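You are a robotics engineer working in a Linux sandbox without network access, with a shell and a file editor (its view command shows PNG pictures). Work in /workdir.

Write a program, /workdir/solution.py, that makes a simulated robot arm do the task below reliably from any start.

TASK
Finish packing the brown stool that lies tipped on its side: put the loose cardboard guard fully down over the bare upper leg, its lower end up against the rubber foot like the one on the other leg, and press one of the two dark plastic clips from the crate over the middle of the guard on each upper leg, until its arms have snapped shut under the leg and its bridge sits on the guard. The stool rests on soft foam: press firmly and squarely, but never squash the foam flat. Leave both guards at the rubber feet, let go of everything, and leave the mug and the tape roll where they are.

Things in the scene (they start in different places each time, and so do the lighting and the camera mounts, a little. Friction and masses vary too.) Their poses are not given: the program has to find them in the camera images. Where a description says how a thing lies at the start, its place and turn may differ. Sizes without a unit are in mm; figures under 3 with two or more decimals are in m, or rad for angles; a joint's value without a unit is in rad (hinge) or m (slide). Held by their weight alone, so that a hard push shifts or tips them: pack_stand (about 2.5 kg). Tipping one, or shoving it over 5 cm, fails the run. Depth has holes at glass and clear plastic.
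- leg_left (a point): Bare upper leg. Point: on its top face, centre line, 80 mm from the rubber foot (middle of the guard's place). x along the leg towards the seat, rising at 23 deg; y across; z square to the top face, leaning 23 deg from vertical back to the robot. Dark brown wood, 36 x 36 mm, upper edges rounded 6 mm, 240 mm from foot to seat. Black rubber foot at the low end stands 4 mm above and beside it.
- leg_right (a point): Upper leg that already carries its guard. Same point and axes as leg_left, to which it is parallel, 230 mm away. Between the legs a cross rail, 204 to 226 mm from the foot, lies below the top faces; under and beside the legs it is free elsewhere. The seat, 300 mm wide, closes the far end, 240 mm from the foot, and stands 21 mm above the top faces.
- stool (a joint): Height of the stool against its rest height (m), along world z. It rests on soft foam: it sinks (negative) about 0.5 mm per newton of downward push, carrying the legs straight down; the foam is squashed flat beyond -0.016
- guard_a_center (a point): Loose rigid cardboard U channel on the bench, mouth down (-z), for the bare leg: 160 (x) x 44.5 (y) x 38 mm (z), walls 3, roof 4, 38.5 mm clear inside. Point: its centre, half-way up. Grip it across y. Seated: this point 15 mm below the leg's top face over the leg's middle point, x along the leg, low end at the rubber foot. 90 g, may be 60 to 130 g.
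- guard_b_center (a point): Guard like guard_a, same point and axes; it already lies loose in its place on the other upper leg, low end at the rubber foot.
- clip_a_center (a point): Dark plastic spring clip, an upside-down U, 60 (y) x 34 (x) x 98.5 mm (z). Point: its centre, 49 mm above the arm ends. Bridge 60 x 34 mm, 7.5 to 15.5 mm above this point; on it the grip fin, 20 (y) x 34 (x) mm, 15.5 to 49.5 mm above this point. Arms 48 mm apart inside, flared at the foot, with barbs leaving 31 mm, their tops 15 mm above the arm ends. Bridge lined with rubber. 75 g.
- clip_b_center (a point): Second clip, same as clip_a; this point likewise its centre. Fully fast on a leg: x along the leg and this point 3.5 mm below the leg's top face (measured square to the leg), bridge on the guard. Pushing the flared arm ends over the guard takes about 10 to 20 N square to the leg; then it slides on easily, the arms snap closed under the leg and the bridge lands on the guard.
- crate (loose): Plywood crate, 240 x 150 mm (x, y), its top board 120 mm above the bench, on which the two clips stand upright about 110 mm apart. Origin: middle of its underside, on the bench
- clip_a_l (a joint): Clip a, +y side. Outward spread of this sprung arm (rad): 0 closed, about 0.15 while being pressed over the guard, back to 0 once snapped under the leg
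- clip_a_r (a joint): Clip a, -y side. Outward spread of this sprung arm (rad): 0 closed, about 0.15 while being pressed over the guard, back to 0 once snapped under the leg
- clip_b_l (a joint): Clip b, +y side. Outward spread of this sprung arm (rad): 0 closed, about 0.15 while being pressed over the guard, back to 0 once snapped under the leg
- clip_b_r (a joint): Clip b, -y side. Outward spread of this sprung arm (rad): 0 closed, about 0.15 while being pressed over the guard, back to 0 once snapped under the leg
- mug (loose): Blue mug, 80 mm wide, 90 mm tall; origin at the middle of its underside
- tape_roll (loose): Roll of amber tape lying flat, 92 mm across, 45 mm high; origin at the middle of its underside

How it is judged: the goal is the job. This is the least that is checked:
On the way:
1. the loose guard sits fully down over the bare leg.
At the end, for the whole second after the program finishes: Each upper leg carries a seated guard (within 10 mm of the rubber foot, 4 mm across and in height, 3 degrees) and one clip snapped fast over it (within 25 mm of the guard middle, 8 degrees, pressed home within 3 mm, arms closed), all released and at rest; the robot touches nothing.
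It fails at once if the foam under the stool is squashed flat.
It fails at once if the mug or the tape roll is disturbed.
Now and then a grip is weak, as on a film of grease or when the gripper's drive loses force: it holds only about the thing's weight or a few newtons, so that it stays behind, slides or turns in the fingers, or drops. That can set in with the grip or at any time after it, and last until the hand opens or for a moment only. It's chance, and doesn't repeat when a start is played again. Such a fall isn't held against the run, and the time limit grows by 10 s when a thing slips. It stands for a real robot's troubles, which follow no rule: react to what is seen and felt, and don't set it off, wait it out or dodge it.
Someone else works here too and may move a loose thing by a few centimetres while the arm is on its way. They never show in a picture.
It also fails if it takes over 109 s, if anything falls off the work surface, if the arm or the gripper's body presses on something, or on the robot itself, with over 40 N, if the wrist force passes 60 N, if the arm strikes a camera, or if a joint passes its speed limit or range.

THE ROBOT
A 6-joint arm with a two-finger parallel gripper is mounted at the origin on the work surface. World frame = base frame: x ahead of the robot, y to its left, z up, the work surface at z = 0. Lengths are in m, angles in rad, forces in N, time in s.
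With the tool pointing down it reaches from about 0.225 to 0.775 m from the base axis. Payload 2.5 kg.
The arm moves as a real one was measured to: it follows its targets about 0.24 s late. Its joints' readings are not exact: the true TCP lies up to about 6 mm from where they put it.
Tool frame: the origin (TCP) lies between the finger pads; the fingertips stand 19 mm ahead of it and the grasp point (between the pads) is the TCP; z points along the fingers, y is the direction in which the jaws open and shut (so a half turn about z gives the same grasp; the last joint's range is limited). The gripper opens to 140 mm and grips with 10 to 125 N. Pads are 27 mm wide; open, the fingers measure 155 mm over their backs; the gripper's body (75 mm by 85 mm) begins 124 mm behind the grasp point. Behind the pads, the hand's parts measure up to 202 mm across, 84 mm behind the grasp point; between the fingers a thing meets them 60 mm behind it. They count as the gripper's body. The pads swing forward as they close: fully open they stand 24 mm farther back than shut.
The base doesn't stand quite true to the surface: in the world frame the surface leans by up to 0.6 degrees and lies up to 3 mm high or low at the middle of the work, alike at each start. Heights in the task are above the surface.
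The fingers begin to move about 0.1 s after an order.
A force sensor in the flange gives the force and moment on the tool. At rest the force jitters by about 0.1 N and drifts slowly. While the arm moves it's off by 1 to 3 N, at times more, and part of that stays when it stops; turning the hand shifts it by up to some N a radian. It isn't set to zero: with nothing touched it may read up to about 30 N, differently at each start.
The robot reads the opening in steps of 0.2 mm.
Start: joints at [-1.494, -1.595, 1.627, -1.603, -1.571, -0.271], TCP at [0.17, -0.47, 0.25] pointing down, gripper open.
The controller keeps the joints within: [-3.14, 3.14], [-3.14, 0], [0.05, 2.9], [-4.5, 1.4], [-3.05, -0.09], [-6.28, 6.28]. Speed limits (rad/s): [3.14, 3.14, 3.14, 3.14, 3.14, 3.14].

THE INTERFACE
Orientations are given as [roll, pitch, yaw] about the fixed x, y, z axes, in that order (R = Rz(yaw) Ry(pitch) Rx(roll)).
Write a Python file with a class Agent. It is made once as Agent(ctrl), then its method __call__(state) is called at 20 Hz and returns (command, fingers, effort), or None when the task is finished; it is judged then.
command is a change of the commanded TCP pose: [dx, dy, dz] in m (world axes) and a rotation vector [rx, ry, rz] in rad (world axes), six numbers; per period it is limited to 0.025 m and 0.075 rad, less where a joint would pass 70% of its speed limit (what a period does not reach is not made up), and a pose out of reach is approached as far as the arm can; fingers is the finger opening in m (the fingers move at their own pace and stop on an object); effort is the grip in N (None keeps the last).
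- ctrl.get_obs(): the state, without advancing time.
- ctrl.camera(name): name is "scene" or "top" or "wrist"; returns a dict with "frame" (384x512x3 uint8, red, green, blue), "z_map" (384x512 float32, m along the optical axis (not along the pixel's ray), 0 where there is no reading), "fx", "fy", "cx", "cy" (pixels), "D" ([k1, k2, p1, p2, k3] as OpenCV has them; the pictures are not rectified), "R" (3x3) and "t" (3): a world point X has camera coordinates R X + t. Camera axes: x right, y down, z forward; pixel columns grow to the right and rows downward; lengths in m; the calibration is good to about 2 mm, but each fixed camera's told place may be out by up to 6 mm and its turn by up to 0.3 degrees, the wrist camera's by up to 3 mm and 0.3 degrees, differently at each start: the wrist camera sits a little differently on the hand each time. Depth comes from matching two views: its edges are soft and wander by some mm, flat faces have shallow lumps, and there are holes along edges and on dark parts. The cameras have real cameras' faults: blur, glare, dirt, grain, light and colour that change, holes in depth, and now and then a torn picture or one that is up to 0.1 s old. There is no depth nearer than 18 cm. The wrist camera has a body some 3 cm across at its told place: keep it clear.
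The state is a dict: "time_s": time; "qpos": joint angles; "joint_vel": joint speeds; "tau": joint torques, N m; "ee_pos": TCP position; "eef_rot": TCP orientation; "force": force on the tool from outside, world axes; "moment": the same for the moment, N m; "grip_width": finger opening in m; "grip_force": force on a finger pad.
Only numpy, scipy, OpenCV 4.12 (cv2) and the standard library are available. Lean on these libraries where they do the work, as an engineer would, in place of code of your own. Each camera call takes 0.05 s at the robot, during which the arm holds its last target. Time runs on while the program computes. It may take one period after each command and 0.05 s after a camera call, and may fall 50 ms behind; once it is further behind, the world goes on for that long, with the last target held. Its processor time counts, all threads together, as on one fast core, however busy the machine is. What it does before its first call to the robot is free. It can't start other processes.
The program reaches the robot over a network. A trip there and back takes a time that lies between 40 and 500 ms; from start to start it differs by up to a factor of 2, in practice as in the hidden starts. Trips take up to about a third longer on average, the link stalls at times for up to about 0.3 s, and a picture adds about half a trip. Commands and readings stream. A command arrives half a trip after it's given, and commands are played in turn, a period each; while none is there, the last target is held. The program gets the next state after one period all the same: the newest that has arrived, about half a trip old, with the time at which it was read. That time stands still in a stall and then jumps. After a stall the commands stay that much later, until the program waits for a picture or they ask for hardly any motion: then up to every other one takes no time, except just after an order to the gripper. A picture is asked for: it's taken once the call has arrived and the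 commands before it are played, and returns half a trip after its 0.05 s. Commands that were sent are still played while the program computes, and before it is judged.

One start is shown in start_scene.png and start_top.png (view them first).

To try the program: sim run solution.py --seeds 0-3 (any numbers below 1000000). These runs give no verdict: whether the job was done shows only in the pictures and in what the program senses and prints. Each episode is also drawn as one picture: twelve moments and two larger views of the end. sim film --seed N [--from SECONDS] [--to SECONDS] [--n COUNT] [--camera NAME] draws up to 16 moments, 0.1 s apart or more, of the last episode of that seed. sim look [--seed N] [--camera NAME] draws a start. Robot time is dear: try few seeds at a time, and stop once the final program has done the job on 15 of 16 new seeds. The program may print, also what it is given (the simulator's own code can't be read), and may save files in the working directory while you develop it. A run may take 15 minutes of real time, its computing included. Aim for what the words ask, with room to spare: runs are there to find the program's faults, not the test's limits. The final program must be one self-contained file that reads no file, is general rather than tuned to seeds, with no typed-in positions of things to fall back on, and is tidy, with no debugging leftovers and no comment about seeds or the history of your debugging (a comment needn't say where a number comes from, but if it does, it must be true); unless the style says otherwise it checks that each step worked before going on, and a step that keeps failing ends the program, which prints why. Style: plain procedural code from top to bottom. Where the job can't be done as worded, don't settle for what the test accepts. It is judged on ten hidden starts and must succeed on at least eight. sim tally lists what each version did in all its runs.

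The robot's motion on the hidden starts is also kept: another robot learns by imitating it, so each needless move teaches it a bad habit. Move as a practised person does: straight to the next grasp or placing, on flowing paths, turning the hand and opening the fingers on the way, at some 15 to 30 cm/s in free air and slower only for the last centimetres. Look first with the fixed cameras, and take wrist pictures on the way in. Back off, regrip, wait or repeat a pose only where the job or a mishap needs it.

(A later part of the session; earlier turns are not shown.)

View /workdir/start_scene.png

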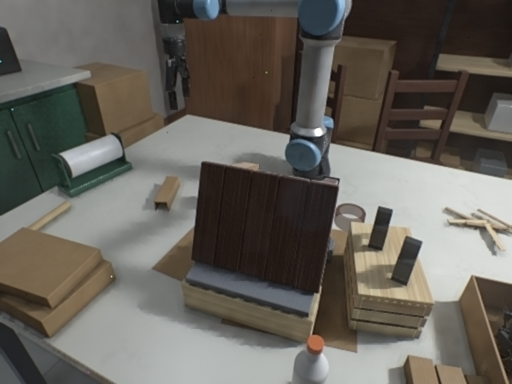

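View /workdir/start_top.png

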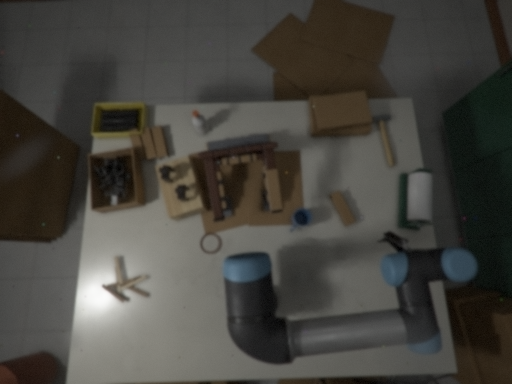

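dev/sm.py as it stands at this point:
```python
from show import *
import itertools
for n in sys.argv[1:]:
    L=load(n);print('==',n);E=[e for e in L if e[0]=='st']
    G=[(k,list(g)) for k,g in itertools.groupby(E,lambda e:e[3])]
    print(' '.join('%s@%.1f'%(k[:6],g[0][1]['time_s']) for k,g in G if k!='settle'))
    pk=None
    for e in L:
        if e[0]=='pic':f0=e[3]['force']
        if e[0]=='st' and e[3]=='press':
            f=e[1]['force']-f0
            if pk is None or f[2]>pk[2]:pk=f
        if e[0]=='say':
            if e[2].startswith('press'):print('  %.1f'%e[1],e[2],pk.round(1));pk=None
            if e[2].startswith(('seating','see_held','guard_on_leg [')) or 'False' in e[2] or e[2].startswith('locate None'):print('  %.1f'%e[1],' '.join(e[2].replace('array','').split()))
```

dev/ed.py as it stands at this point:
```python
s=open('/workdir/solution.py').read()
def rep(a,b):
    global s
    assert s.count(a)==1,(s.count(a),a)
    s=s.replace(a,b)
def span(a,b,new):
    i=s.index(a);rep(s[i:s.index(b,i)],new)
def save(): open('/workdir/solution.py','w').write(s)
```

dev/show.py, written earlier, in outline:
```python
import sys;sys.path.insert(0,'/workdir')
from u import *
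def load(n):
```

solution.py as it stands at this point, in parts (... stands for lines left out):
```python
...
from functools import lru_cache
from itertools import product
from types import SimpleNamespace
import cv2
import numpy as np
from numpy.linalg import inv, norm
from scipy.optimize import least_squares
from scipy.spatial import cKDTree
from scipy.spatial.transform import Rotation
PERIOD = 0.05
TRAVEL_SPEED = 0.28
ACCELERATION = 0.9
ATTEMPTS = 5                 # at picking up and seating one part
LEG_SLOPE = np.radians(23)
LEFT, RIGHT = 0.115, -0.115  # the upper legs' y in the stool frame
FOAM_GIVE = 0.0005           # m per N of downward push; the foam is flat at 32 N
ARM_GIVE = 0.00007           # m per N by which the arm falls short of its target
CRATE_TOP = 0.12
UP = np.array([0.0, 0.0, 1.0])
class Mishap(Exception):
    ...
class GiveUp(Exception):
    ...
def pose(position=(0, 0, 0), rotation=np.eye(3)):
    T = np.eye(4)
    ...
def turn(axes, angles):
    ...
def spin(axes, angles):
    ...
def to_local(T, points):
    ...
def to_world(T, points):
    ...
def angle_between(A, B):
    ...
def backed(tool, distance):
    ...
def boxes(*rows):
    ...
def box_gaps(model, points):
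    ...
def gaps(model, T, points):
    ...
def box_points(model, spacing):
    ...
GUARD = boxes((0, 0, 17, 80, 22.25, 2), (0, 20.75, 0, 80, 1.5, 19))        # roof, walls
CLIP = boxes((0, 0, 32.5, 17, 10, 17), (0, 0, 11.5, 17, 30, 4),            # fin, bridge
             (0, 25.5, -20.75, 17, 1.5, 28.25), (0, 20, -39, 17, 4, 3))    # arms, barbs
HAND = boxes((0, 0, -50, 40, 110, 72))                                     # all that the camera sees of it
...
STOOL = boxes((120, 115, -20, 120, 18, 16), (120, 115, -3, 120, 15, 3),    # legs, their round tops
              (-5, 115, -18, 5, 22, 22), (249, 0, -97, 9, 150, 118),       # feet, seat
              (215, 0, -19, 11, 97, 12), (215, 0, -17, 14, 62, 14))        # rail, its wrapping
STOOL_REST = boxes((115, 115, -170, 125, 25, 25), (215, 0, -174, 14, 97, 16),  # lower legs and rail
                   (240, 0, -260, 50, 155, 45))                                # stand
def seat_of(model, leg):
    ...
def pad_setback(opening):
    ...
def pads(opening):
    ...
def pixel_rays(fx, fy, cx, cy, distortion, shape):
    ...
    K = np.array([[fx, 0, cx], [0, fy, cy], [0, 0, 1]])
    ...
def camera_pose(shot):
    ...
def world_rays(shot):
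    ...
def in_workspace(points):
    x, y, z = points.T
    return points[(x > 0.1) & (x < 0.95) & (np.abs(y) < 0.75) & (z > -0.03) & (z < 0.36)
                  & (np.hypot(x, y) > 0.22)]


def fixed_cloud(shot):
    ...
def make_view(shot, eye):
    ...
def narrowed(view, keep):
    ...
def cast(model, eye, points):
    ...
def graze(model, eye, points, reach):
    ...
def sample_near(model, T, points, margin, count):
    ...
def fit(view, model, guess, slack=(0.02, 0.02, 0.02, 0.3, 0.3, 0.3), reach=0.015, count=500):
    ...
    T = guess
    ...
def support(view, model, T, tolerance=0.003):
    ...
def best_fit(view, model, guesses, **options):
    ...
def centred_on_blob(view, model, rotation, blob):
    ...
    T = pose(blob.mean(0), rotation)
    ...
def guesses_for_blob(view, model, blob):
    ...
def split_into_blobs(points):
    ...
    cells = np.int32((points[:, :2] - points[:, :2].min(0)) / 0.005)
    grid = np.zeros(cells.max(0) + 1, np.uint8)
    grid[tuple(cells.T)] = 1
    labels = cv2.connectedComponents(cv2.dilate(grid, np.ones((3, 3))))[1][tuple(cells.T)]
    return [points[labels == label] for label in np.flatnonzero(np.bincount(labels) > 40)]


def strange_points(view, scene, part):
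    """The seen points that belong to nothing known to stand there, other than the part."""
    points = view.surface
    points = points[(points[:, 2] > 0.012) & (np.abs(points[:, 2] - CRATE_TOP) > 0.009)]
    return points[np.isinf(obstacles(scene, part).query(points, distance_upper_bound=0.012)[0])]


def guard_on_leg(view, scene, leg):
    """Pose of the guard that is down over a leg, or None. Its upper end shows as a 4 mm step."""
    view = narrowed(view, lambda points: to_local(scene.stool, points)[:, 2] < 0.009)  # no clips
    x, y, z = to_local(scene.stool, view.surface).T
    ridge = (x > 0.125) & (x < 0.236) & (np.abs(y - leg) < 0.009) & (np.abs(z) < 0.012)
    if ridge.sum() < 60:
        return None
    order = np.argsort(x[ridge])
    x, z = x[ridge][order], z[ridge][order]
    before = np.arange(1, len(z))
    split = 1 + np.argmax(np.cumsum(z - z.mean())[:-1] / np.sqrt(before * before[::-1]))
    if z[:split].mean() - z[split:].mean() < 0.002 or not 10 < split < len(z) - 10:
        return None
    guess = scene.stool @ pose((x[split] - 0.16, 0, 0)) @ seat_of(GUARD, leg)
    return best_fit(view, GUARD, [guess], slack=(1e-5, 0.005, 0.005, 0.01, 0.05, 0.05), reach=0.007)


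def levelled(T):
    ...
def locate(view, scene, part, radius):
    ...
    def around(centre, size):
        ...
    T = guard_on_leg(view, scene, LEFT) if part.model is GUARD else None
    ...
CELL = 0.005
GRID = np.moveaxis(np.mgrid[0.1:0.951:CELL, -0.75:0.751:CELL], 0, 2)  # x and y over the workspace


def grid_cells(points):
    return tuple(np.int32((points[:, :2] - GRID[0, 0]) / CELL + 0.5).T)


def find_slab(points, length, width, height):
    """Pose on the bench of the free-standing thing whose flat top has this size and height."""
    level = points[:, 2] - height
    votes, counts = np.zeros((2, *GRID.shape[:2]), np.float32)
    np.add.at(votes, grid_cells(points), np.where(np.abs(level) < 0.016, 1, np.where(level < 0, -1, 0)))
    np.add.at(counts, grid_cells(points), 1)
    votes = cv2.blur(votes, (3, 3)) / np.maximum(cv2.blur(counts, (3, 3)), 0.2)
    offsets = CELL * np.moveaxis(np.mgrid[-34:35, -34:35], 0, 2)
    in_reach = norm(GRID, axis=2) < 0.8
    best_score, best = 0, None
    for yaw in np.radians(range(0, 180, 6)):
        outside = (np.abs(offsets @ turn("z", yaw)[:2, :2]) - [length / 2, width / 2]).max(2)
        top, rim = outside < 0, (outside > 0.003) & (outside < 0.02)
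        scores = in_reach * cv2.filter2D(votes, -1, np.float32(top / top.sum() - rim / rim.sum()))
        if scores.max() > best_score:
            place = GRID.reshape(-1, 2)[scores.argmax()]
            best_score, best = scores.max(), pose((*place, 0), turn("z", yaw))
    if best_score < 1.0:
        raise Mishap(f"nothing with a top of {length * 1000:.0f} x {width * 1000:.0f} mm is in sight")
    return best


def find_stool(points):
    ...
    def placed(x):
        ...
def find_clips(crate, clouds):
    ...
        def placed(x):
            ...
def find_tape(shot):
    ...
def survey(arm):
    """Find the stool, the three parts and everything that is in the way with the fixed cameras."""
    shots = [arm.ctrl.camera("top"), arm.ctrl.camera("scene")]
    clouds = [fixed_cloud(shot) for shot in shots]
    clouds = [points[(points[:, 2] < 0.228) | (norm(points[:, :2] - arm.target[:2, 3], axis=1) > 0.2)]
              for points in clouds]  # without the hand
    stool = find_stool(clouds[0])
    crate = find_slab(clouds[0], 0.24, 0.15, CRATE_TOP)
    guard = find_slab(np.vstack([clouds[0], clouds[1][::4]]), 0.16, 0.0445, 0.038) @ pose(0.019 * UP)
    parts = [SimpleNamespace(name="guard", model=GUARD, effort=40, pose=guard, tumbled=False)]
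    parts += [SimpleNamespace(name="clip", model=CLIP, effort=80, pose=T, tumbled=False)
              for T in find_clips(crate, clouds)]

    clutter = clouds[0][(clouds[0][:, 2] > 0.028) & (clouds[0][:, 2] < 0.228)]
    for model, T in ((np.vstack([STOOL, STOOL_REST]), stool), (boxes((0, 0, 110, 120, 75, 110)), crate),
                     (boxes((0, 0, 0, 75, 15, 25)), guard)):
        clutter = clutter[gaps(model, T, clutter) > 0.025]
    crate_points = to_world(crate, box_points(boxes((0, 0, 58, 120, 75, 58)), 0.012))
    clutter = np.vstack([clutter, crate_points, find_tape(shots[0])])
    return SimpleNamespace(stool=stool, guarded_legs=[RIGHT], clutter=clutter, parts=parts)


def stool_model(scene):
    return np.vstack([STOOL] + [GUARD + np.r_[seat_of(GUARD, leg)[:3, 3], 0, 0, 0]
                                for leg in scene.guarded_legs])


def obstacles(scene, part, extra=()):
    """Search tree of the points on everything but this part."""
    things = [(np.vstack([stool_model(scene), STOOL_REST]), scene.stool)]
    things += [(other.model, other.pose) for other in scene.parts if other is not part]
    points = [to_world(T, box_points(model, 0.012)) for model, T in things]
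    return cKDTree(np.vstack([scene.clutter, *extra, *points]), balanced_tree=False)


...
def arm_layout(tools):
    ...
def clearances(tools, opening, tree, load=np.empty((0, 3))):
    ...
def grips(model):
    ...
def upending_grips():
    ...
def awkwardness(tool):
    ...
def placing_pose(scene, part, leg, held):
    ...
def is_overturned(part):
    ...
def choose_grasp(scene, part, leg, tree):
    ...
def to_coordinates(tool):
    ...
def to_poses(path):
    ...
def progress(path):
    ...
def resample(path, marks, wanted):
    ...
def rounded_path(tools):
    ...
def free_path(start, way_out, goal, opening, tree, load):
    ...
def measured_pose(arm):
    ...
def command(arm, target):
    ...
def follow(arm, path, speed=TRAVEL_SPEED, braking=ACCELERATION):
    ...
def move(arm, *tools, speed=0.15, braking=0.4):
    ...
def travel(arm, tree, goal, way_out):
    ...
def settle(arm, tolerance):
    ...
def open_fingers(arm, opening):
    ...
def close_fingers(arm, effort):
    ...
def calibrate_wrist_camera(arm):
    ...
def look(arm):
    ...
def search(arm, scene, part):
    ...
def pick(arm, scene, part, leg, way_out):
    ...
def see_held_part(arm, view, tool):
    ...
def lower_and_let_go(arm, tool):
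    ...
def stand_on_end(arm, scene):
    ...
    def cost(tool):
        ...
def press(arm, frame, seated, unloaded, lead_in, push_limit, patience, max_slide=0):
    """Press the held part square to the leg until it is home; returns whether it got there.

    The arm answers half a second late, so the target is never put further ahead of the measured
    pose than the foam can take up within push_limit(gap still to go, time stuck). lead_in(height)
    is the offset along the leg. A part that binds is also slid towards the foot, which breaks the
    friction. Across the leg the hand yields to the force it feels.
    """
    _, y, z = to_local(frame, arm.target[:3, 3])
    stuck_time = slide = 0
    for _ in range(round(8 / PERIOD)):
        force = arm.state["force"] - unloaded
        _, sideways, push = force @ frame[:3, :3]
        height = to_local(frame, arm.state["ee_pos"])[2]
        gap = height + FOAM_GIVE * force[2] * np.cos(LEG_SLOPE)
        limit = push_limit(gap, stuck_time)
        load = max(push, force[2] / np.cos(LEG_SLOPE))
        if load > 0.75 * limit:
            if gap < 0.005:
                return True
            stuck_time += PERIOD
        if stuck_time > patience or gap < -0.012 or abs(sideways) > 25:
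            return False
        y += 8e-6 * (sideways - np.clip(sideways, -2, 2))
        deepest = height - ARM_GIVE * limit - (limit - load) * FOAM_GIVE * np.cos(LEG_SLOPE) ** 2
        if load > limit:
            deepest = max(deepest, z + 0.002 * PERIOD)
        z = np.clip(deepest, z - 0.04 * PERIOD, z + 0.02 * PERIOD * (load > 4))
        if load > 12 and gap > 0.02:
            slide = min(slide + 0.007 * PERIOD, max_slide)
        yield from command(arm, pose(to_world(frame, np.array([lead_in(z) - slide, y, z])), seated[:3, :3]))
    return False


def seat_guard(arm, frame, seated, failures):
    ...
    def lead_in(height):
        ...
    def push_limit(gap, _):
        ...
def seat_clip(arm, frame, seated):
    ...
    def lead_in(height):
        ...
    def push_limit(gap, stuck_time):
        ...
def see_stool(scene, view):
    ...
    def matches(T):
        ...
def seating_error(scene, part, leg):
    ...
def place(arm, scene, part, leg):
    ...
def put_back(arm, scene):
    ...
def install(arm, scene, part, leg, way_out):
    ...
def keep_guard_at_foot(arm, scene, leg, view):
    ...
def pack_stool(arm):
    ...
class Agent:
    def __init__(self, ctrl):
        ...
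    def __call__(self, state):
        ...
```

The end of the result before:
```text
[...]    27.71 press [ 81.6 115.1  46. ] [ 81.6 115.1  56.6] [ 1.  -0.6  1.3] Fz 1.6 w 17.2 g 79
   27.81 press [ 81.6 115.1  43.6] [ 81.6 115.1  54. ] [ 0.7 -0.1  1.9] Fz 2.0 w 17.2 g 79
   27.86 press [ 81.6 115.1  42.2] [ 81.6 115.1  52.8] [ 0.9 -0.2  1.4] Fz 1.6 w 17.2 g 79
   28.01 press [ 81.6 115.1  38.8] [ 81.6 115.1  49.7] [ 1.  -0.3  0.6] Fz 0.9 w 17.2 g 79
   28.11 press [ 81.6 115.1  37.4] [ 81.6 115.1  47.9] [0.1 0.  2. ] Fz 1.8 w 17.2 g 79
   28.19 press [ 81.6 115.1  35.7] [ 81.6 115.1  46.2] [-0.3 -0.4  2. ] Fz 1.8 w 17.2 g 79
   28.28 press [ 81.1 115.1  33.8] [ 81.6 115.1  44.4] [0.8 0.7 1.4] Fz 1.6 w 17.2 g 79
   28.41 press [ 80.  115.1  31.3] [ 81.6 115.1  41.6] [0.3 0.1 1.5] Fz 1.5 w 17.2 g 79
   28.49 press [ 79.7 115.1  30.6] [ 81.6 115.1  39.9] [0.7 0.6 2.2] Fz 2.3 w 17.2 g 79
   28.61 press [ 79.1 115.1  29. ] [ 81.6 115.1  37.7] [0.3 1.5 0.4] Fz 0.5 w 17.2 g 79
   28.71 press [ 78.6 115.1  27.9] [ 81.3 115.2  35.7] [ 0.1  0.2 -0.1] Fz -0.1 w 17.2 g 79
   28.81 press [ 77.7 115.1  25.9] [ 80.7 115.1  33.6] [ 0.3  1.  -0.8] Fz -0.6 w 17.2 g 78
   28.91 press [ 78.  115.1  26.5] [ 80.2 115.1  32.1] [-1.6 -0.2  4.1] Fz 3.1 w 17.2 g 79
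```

```bash
cd /workdir/dev; sed -i 's/if load > 12 and gap > 0.02/if load > 9 and gap > 0.02/' ../solution.py; (cat wrap.py; cat <<'E'
Base=Agent
class Agent(Base):
    def __init__(s,c):
        super().__init__(c);r=np.random.default_rng(int(abs(s.arm.state['force'][1])*1e4))
        s.kind=['guard','clip'][r.integers(2)];s.at=int(r.integers(6,42));s.n=0;print('drop',s.kind,s.at)
        f=S.install
        def g(arm,sc,part,*a):
            v=yield from f(arm,sc,part,*a)
            if s.n>s.at: raise S.GiveUp('test over, RECOVERED')
            return v
        S.install=g
    def __call__(s,st):
        r=super().__call__(st)
        if s.n or (s.arm.part and s.arm.part.name==s.kind): s.n+=1
        if r is not None and s.at<s.n<=s.at+5: r=(r[0],s.arm.part_width+.012,r[2])
        return r
E
) > drop.py; cd ..; sim run dev/drop.py --seeds 10-17
```

```text
seed 10: ran (23.09 s, 0.91 s of it while the program computed)
  peaks (forces smoothed over 0.04 s; joint_speed as a share of its limit): {'wrist_N': 5.98, 'joint_speed': 0.28}
  printed:
    log 86989
    drop guard 12
       weak True 8.3167 travel 18.3 [474.  293.7 115.6]
    8.7 s: the guard slipped out of the fingers
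       weak False 8.7833 open_fingers 0.0 [490.  285.1 239.8]
    Stopped: test over, RECOVERED
seed 11: ran (12.72 s, 1.62 s of it while the program computed)
  peaks (forces smoothed over 0.04 s; joint_speed as a share of its limit): {'wrist_N': 8.33, 'joint_speed': 0.3}
  printed:
    log 27401
    drop guard 18
       weak True 7.9917 travel 0.0 [407.2 286.5 204. ]
    8.3 s: the guard slipped out of the fingers
       weak False 8.3417 open_fingers 0.0 [417.1 280.9 299. ]
    9.2 s: the guard lies where the hand cannot get at it
    9.8 s: the guard lies where the hand cannot get at it
    10.3 s: the guard lies where the hand cannot get at it
    10.7 s: the guard lies where the hand cannot get at it
    Stopped: the guard could not be seated in 5 attempts
seed 12: ran (39.98 s, 1.86 s of it while the program computed)
  peaks (forces smoothed over 0.04 s; joint_speed as a share of its limit): {'wrist_N': 12.63, 'joint_speed': 0.44}
  printed:
    log 63238
    drop clip 12
       weak True 21.4833 travel 0.0 [ 501.2 -360.1  300.4]
    21.8 s: the clip slipped out of the fingers
       weak False 21.8667 open_fingers 0.0 [ 494.5 -298.8  367.7]
    Stopped: test over, RECOVERED
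seed 13: ran (43.97 s, 6.44 s of it while the program computed)
  peaks (forces smoothed over 0.04 s; joint_speed as a share of its limit): {'wrist_N': 11.13, 'joint_speed': 0.55}; upsets: ['guard_a was moved 32 mm at 3.5 s']
  printed:
    /workdir/dev/drop.py:24: UserWarning: Gimbal lock detected. Setting third angle to zero since it is not possible to uniquely determine all angles.
      r=f(*a,**k);say(n,h(r,*a),'cpu %.2f'%(time.process_time()-t))
    log 110061
    drop clip 15
    18.3 s: the guard is not where it was
       weak True 35.825 travel 0.0 [ 564.2 -359.9  336.1]
    36.2 s: the clip slipped out of the fingers
       weak False 36.225 open_fingers 0.0 [ 567.6 -266.4  374.9]
    41.2 s: the clip lies where the hand cannot get at it
    41.8 s: the clip lies where the hand cannot get at it
    42.0 s: the clip lies where the hand cannot get at it
    42.3 s: the clip lies where the hand cannot get at it
    Stopped: the clip could not be seated in 5 attempts
seed 14: ran (39.24 s, 1.49 s of it while the program computed)
  peaks (forces smoothed over 0.04 s; joint_speed as a share of its limit): {'wrist_N': 16.7, 'joint_speed': 0.49}
  printed:
    log 21898
    drop clip 7
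       weak True 19.575 travel 31.4 [ 566.6 -352.8  207.8]
    20.6 s: the clip slipped out of the fingers
       weak False 20.625 open_fingers 0.0 [ 565.2 -303.1  364.9]
    Stopped: test over, RECOVERED
seed 15: ran (22.52 s, 0.91 s of it while the program computed)
  peaks (forces smoothed over 0.04 s; joint_speed as a share of its limit): {'wrist_N': 6.47, 'joint_speed': 0.31}
  printed:
    log 10860
    drop guard 8
       weak True 8.1833 travel 0.0 [439.  275.5  77.7]
    8.5 s: the guard slipped out of the fingers
       weak False 8.5083 open_fingers 0.0 [441.7 273.2 162. ]
    Stopped: test over, RECOVERED
seed 16: ran (41.32 s, 1.46 s of it while the program computed)
  peaks (forces smoothed over 0.04 s; joint_speed as a share of its limit): {'wrist_N': 12.36, 'joint_speed': 0.49}; upsets: ['guard_a was moved 20 mm at 4.4 s']
  printed:
    log 3908
    drop clip 6
       weak True 25.675 travel 0.0 [ 405.  -433.2  230.9]
    26.0 s: the clip slipped out of the fingers
       weak False 26.0333 open_fingers 0.0 [ 416.1 -396.8  290.1]
    Stopped: test over, RECOVERED
seed 17: ran (26.31 s, 1.85 s of it while the program computed)
  peaks (forces smoothed over 0.04 s; joint_speed as a share of its limit): {'wrist_N': 6.57, 'joint_speed': 0.31}
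  printed:
    log 6872
    drop guard 14
       weak True 8.3833 travel 0.0 [426.2 399.1 140.4]
    8.7 s: the guard slipped out of the fingers
       weak False 8.7833 open_fingers 0.0 [433.3 311.8 200.1]
    Stopped: test over, RECOVERED
seed 10 drawn, picture: /workdir/pics/film_33_10.png
seed 11 drawn, picture: /workdir/pics/film_33_11.png
seed 12 drawn, picture: /workdir/pics/film_33_12.png
seed 13 drawn, picture: /workdir/pics/film_33_13.png
seed 14 drawn, picture: /workdir/pics/film_33_14.png
seed 15 drawn, picture: /workdir/pics/film_33_15.png
seed 16 drawn, picture: /workdir/pics/film_33_16.png
seed 17 drawn, picture: /workdir/pics/film_33_17.png
8 run
```

```bash
cd /workdir/dev; for n in 27401 110061 63238 6872 86989; do echo == $n; python3 show.py $n s 2>/dev/null| grep -v -e 'guard_on_leg None' -e see_stool | cut -c1-150; done; python3 show.py 27401 p 0 9; cp a.png b.png; python3 show.py 110061 p 0 41.3; python3 sm.py 110061 | head -2
```

View /workdir/dev/a.png

View /workdir/dev/b.png

```text
== 27401
5.10 locate (([405.4, 285.9, 18.3,  0. ,  0. , 145.7]), ([400., 285., 19.,  0.,  0., 144.])) cpu 0.04
6.80 pick -> None
9.22 locate (([737.9, 465.2, 17.5, 90. ,  0. , 14.9]), ([414.3, 282.6, 280.3, -0.5,  1.2, 147. ])) cpu 0.32
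9.22 seating_error ('the guard sits [ 48.  281.3 -228.8] mm and 99.4 deg off', ([ 48. , 281.3, -228.8, 100. ,  20.8,  26.5])) cpu 0.00
9.82 locate (([738. , 464.9, 17.5, 90. ,  0. , 15.2]), ([737.9, 465.2, 17.5, 90. ,  0. , 14.9])) cpu 0.19
9.82 seating_error ('the guard sits [ 48.1 280.9 -228.9] mm and 99.5 deg off', ([ 48.1, 280.9, -228.9, 100.1,  20.8,  26.8])) cpu 0.00
10.26 locate (([738. , 464.6, 17.5, 90. ,  0. , 15.5]), ([738. , 464.9, 17.5, 90. ,  0. , 15.2])) cpu 0.18
10.26 seating_error ('the guard sits [ 48.1 280.7 -228.9] mm and 99.6 deg off', ([ 48.1, 280.7, -228.9, 100.2,  20.7,  27.1])) cpu 0.00
10.69 locate (([738.1, 464.7, 17.7, 90. ,  0. , 15.9]), ([738. , 464.6, 17.5, 90. ,  0. , 15.5])) cpu 0.19
10.69 seating_error ('the guard sits [ 48.3 280.7 -228.8] mm and 99.8 deg off', ([ 48.3, 280.7, -228.8, 100.4,  20.6,  27.6])) cpu 0.00
11.14 locate (([738.2, 464.8, 17.5, 90. , -0. , 15.5]), ([738.1, 464.7, 17.7, 90. ,  0. , 15.9])) cpu 0.19
11.14 seating_error ('the guard sits [ 48.3 280.9 -229. ] mm and 99.6 deg off', ([ 48.3, 280.9, -229. , 100.3,  20.7,  27.1])) cpu 0.00
== 110061
4.86 locate (([417.2, 234.5, 18.3,  0. ,  0. , 153.3]), ([435., 265., 19.,  0.,  0., 150.])) cpu 0.04
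6.10 locate (([417.2, 234.9, 18.5,  0. ,  0. , 153.5]), ([417.2, 234.5, 18.3,  0. ,  0. , 153.3])) cpu 0.05
7.82 pick -> None
10.47 see_held_part (True, ([ 39.3,  0. ,  8.7, 180. , -0.9, 180. ])) cpu 0.01
13.46 press -> True
14.88 locate (([740. , 459.3, 16. , 90. ,  0. , 14.8]), ([627.1, 196.8, 215. ,  0.6, 23.8, 176.6])) cpu 0.58
14.88 seating_error ('the guard sits [  8.8 271.2 -218.3] mm and 98.0 deg off', ([  8.8, 271.2, -218.3,  98.5,  22.3,  20.1])) cpu 0.00
18.26 locate None cpu 0.49
18.99 locate None cpu 0.87
21.17 locate None cpu 0.70
24.22 locate None cpu 0.41
25.88 locate None cpu 0.28
27.51 locate None cpu 0.26
29.73 guard_on_leg [ 79.8 114.3 -16.1  0.1 -0.1  0.3] cpu 0.02
29.73 locate (([627.3, 196.1, 213.9, -0.7, -23.9, -3. ]), ([740. , 459.3, 16. , 90. ,  0. , 14.8])) cpu 0.03
29.73 seating_error (None, ([-0.2, -0.7, -1.1, 0.1, -0.1, 0.3])) cpu 0.00
33.17 locate (([ 562.5, -373. , 171.2,  0. ,  0. ,  40.7]), ([ 559.2, -371. , 169. ,  0. ,  0. ,  39.3])) cpu 0.04
34.82 pick -> None
37.06 locate None cpu 0.71
39.08 locate None cpu 0.63
41.24 locate (([492.4, -53.2, 14.7, 109.3, -90. ,  0. ]), ([ 569.3, -282.4, 337.3,  -2.4,  -2.9,  33.7])) cpu 0.23
41.24 seating_error ('the clip sits [-190.2 -256.1 -149.4] mm and 125.2 deg off', ([-190.2, -256.1, -149.4, 114.3, -66.2,  -1.4])) cpu 0.00
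41.77 locate (([492.7, -52.4, 14.8, 108.5, -90. ,  0. ]), ([492.4, -53.2, 14.7, 109.3, -90. ,  0. ])) cpu 0.04
41.77 seating_error ('the clip sits [-189.8 -255.2 -149.5] mm and 124.5 deg off', ([-189.8, -255.2, -149.5, 113.4, -66.2,  -1.4])) cpu 0.00
42.02 locate (([492.5, -52.9, 14.6, 108.8, -90. ,  0. ]), ([492.7, -52.4, 14.8, 108.5, -90. ,  0. ])) cpu 0.04
42.02 seating_error ('the clip sits [-190.1 -255.8 -149.6] mm and 124.8 deg off', ([-190.1, -255.8, -149.6, 113.7, -66.2,  -1.4])) cpu 0.00
42.32 locate (([492.6, -52.8, 14.5, 109. , -90. ,  0. ]), ([492.5, -52.9, 14.6, 108.8, -90. ,  0. ])) cpu 0.04
42.32 seating_error ('the clip sits [-190.1 -255.6 -149.7] mm and 124.9 deg off', ([-190.1, -255.6, -149.7, 113.9, -66.2,  -1.4])) cpu 0.00
42.61 locate (([492.5, -52.3, 14.4, 108.9, -90. ,  0. ]), ([492.6, -52.8, 14.5, 109. , -90. ,  0. ])) cpu 0.04
42.61 seating_error ('the clip sits [-190.2 -255.1 -149.7] mm and 124.9 deg off', ([-190.2, -255.1, -149.7, 113.9, -66.2,  -1.4])) cpu 0.00
== 63238
5.77 locate (([391. , 381.8, 18.7,  0. ,  0. , 156.2]), ([395., 380., 19.,  0.,  0., 156.])) cpu 0.04
7.56 pick -> None
10.57 see_held_part (True, ([ -0.8,  0. ,  8.5, 180. ,  -0.8, -179.9])) cpu 0.01
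13.98 press -> True
15.56 guard_on_leg [ 79.7 114.9 -15.7  0.  -0.1 -0. ] cpu 0.03
15.56 locate (([496.6, 64.2, 213.8, -0.3, -23.7, -4.9]), ([496.6, 64.2, 214.6,  0.4, 23.5, 175.1])) cpu 0.03
15.56 seating_error (None, ([-0.3, -0.1, -0.7, 0. , -0.1, -0. ])) cpu 0.00
18.70 locate (([ 500.3, -360.1, 171.7,  0. ,  0. ,  69.6]), ([ 499.5, -356. , 169. ,  0. ,  0. ,  61.7])) cpu 0.04
20.53 pick -> None
22.96 locate None cpu 0.69
25.01 locate (([ 524.1, -364.9, 172.9,  0. ,  0. ,  62.9]), ([ 497.1, -305.2, 329.7,  -2.8,  -1.2,  60. ])) cpu 0.15
25.01 seating_error ('the clip sits [ 41.9 -424.9 -77.9] mm and 71.3 deg off', ([ 41.9, -424.9, -77.9,  22.1,  8.3,  69.5])) cpu 0.00
27.39 locate (([ 523.5, -365.5, 171.9,  0. ,  0. ,  62.4]), ([ 524.1, -364.9, 172.9,  0. ,  0. ,  62.9])) cpu 0.04
29.08 pick -> None
32.83 see_held_part (True, ([ 0.1,  0. , 36.6, 180. ,  0.1,  0. ])) cpu 0.02
37.46 press -> True
38.53 locate (([494.4, 64.5, 224.6, -0.2, -22.9, -6.1]), ([492.3, 64.5, 224.8, -0.4, -23.6, -5. ])) cpu 0.05
38.53 seating_error (None, ([ 1.9, 0.2, -1. , -0.2, 0.7, -1. ])) cpu 0.00
== 6872
5.55 locate (([423.3, 418.5, 18.2,  0. ,  0. , 147. ]), ([420., 420., 19.,  0.,  0., 150.])) cpu 0.04
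7.39 pick -> None
9.74 locate None cpu 0.55
11.60 locate None cpu 0.41
13.63 locate (([438.3, 382.5, 17.4,  0. ,  0. , -19. ]), ([432.9, 327.3, 184.7, -2.4,  5.5, 154.7])) cpu 0.15
13.63 seating_error ('the guard sits [-127.2 316.3 -154.2] mm and 28.0 deg off', ([-127.2, 316.3, -154.2,  -6.7,  22.1, -17.3])) cpu 0.00
15.97 locate (([436.9, 383. , 18.2,  0. ,  0. , -18.6]), ([438.3, 382.5, 17.4,  0. ,  0. , -19. ])) cpu 0.05
17.66 pick -> None
20.48 see_held_part (True, ([ -0.5,  0.1,  8.4, -180. ,  0.8,  0.2])) cpu 0.02
23.62 press -> True
24.93 guard_on_leg [ 78.7 114.8 -15.6  0.  -0.3  0. ] cpu 0.03
24.93 locate (([482.9, 57.9, 212.8, -0.6, -23.7, -1.7]), ([483.9, 58. , 213.8, -0.6, -23.4, -1.7])) cpu 0.03
24.93 seating_error (None, ([-1.3, -0.2, -0.6, 0. , -0.3, 0. ])) cpu 0.00
== 86989
5.54 locate (([472.8, 293.3, 19.1,  0. ,  0. , 10.4]), ([475., 295., 19.,  0.,  0., 12.])) cpu 0.04
7.38 pick -> None
9.87 locate (([479.5, 271.3, 19.2, -0. ,  0. ,  6.4]), ([484.4, 288.4, 217.8, -0.4, -1.6,  9.2])) cpu 0.14
9.87 seating_error ('the guard sits [-226.9  40.8 -111.4] mm and 26.3 deg off', ([-226.9,  40.8, -111.4,  5.4,  22.4,  14. ])) cpu 0.00
12.05 locate (([478.6, 273.2, 19.2, -0. ,  0. ,  5.9]), ([479.5, 271.3, 19.2, -0. ,  0. ,  6.4])) cpu 0.04
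13.85 pick -> None
16.68 see_held_part (True, ([ -0.3,  0. ,  8.5, -180. ,  0.8,  0.1])) cpu 0.01
20.12 press -> True
21.68 guard_on_leg [ 79.7 115.3 -15.4 -0.  -0.3 -0. ] cpu 0.03
21.68 locate (([638.9, 217. , 214.4, -0.4, -23.9, -5.3]), ([639. , 216.7, 214.9, -0.4, -23.7, -5.3])) cpu 0.03
21.68 seating_error (None, ([-0.3, 0.3, -0.4, -0. , -0.3, -0. ])) cpu 0.00
== 110061
travel@0.0 travel@4.6 move@5.9 close_@7.4 travel@7.8 move@10.2 press@11.3 seat_g@13.5 open_f@14.3 travel@14.7 travel@18.0 travel@20.9 travel@23.9 travel@25.6 travel@27.2 travel@29.5 move@32.9 close_@34.4 travel@34.8 open_f@36.2 travel@36.8 travel@38.8 @41.1
```

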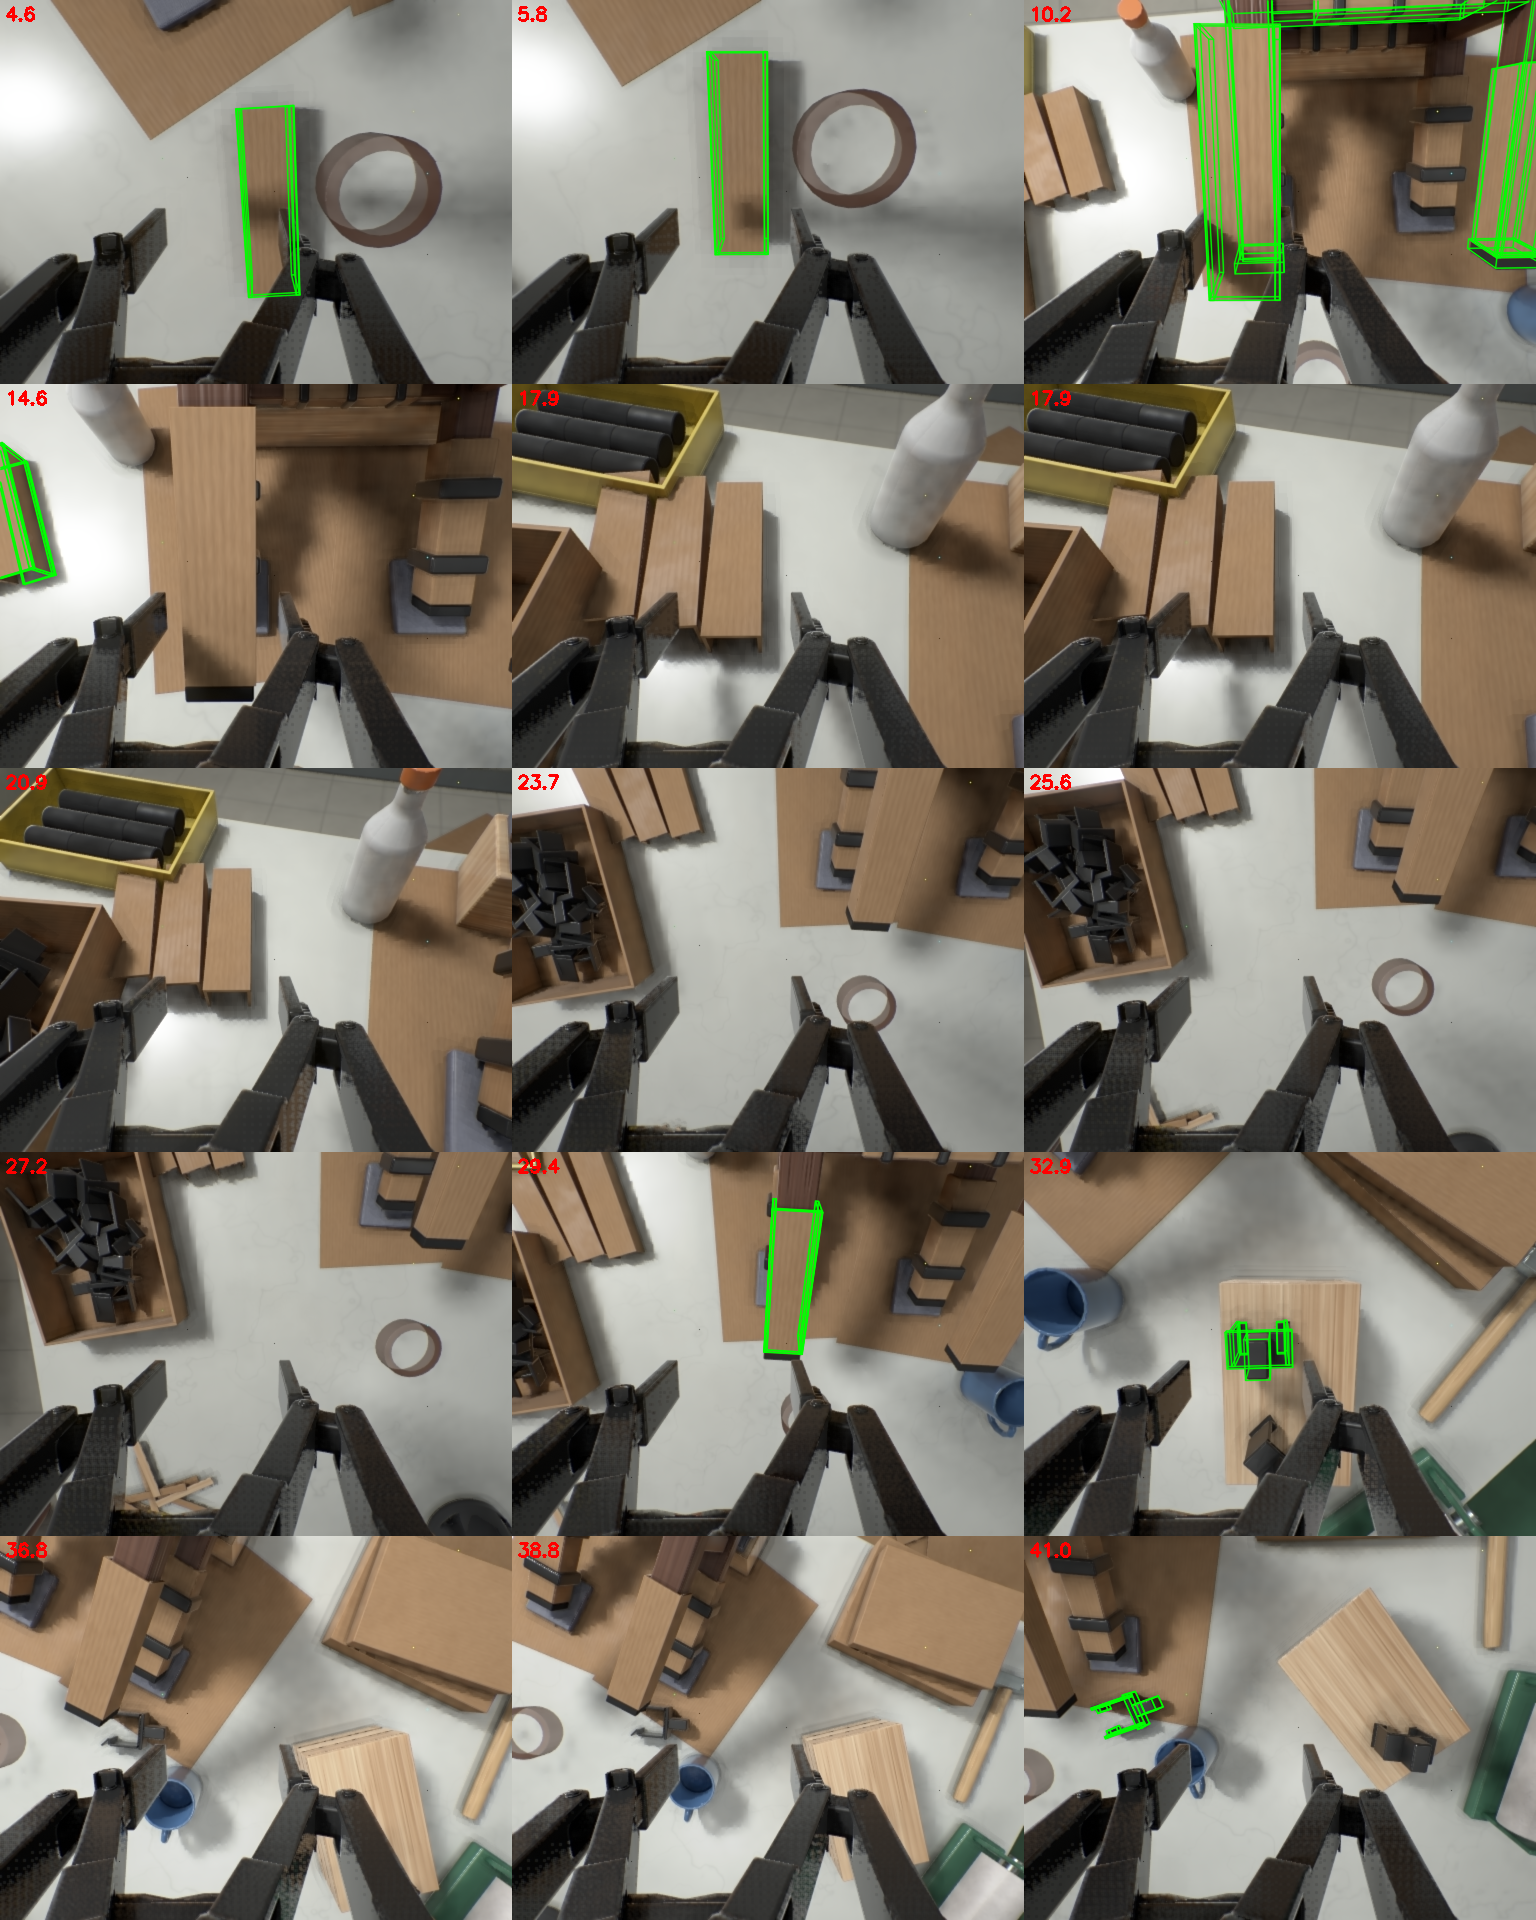

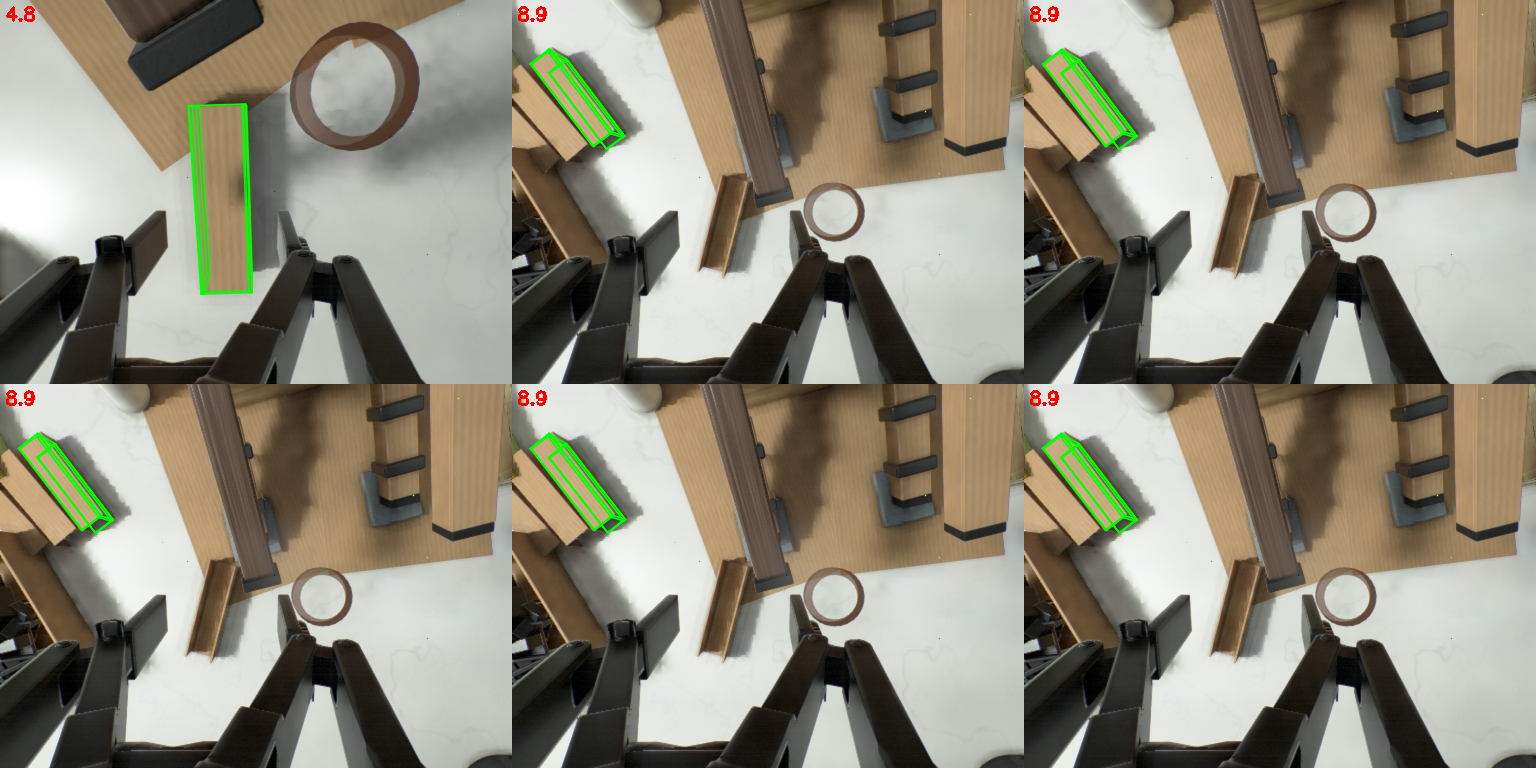

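```bash
cd /workdir/dev; mkdir -p keep; for n in 27401 110061 63238 6872 86989 21898 10860 3908; do cp log/$n log/k$n; done; python3 - <<'E'
from ed import *
span('def strange_points','def guard_on_leg','''def strange_points(view, scene, part):
    """The seen points that belong to nothing known to stand there, other than the part."""
    points = in_workspace(np.vstack([view.surface, view.outline[::3]]))
    points = points[(points[:, 2] > scene.skyline[grid_cells(points)] + 0.012)
                    & (np.abs(points[:, 2] - CRATE_TOP) > 0.009)]
    for model, T in known_things(scene, part):
        points = points[gaps(model, T, points) > 0.012]
    return points


''')
span('def obstacles','# ------','''def known_things(scene, part):
    """Model and pose of the stool and of every part but this one."""
    return [(np.vstack([stool_model(scene), STOOL_REST]), scene.stool),
            *((other.model, other.pose) for other in scene.parts if other is not part)]


def obstacles(scene, part, extra=()):
    """Search tree of the points on everything but this part."""
    points = [to_world(T, box_points(model, 0.012)) for model, T in known_things(scene, part)]
    return cKDTree(np.vstack([scene.clutter, *extra, *points]), balanced_tree=False)


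''')
rep('''    return SimpleNamespace(stool=stool, guarded_legs=[RIGHT], clutter=clutter, parts=parts)
''','''    return SimpleNamespace(stool=stool, guarded_legs=[RIGHT], parts=parts, clutter=clutter,
                           skyline=skyline(clutter))
''')
rep('def find_slab','''def skyline(points):
    """The greatest height of the points in and round each cell of the grid."""
    points = in_workspace(points)
    heights = np.zeros(GRID.shape[:2])
    np.maximum.at(heights, grid_cells(points), points[:, 2])
    return cv2.dilate(heights, np.ones((7, 7)))


def find_slab''')
rep('& (z < 0.36)','& (z < 0.37)')
save()
E
cat > loc.py <<'E'
from show import *
import solution as S,time,warnings
warnings.simplefilter('ignore')
from types import SimpleNamespace as N
def cases(n):
    for e in load(n):
        if e[0]=='pic':p=e
        if e[0]=='args':
            sc,part,r=pickle.loads(e[1])
            for q in sc.parts:q.model=S.GUARD if q.name=='guard' else S.CLIP
            sc.skyline=S.skyline(sc.clutter)
            yield p,S.look(N(ctrl=N(camera=lambda n:p[2],get_obs=lambda:p[3]),mount=p[4],eye=p[5]))[0],sc,part,r
if __name__=='__main__':
  I=[]
  for n in sys.argv[1:]:
    last=None
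    for p,v,sc,part,r in cases(n):
        if not part.tumbled:continue
        t=time.time();T=S.locate(v,sc,part,r);print(n,p[3]['time_s'],None if T is None else six(T),'%.2f'%(time.time()-t))
        c=p[2];im=c['frame'][...,::-1].copy()
        for b in S.split_into_blobs(S.strange_points(v,sc,part)):
            for u in proj(c,b).astype(int):cv2.circle(im,tuple(u.tolist()),0,(0,0,255))
        if T is not None:draw(im,c,part.model,T,s=1)
        I.append(im)
        if n=='k27401':
            P,ok=cloud(c);z=cv2.applyColorMap(np.uint8((P[...,2]*5000+20).clip(0,255)),cv2.COLORMAP_TURBO);z[~ok]=0;I.append(cv2.resize(z[160:288,140:311],(512,384),interpolation=0))
  while len(I)%4:I.append(I[0]*0)
  cv2.imwrite('a.png',np.vstack([np.hstack(I[i:i+4]) for i in range(0,len(I),4)]))
E
python3 loc.py k27401 k110061 k63238 k6872 k86989 k21898
```

View /workdir/dev/a.png

```text
k27401 9.2167 [437.41 286.46  15.72 174.3    0.96 144.45] 0.14
k110061 37.0583 [493.13 -53.06  14.75 108.   -90.     0.  ] 0.57
k110061 39.075 [492.65 -51.54  16.24 110.76 -90.     0.  ] 0.37
k110061 41.2417 [492.35 -53.01  14.64 108.99 -90.     0.  ] 0.47
k63238 22.9583 None 0.71
k63238 25.0083 [ 524.08 -364.93  172.94    0.      0.     62.88] 0.18
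k6872 9.7417 None 0.48
k6872 11.6 None 0.41
k6872 13.6333 [438.29 382.51  17.48   0.     0.   161.03] 0.16
k86989 9.8667 [479.44 271.39  19.11   0.     0.     6.39] 0.14
k21898 21.775 [ 559.98 -353.66  172.3     0.      0.     90.65] 0.26
```

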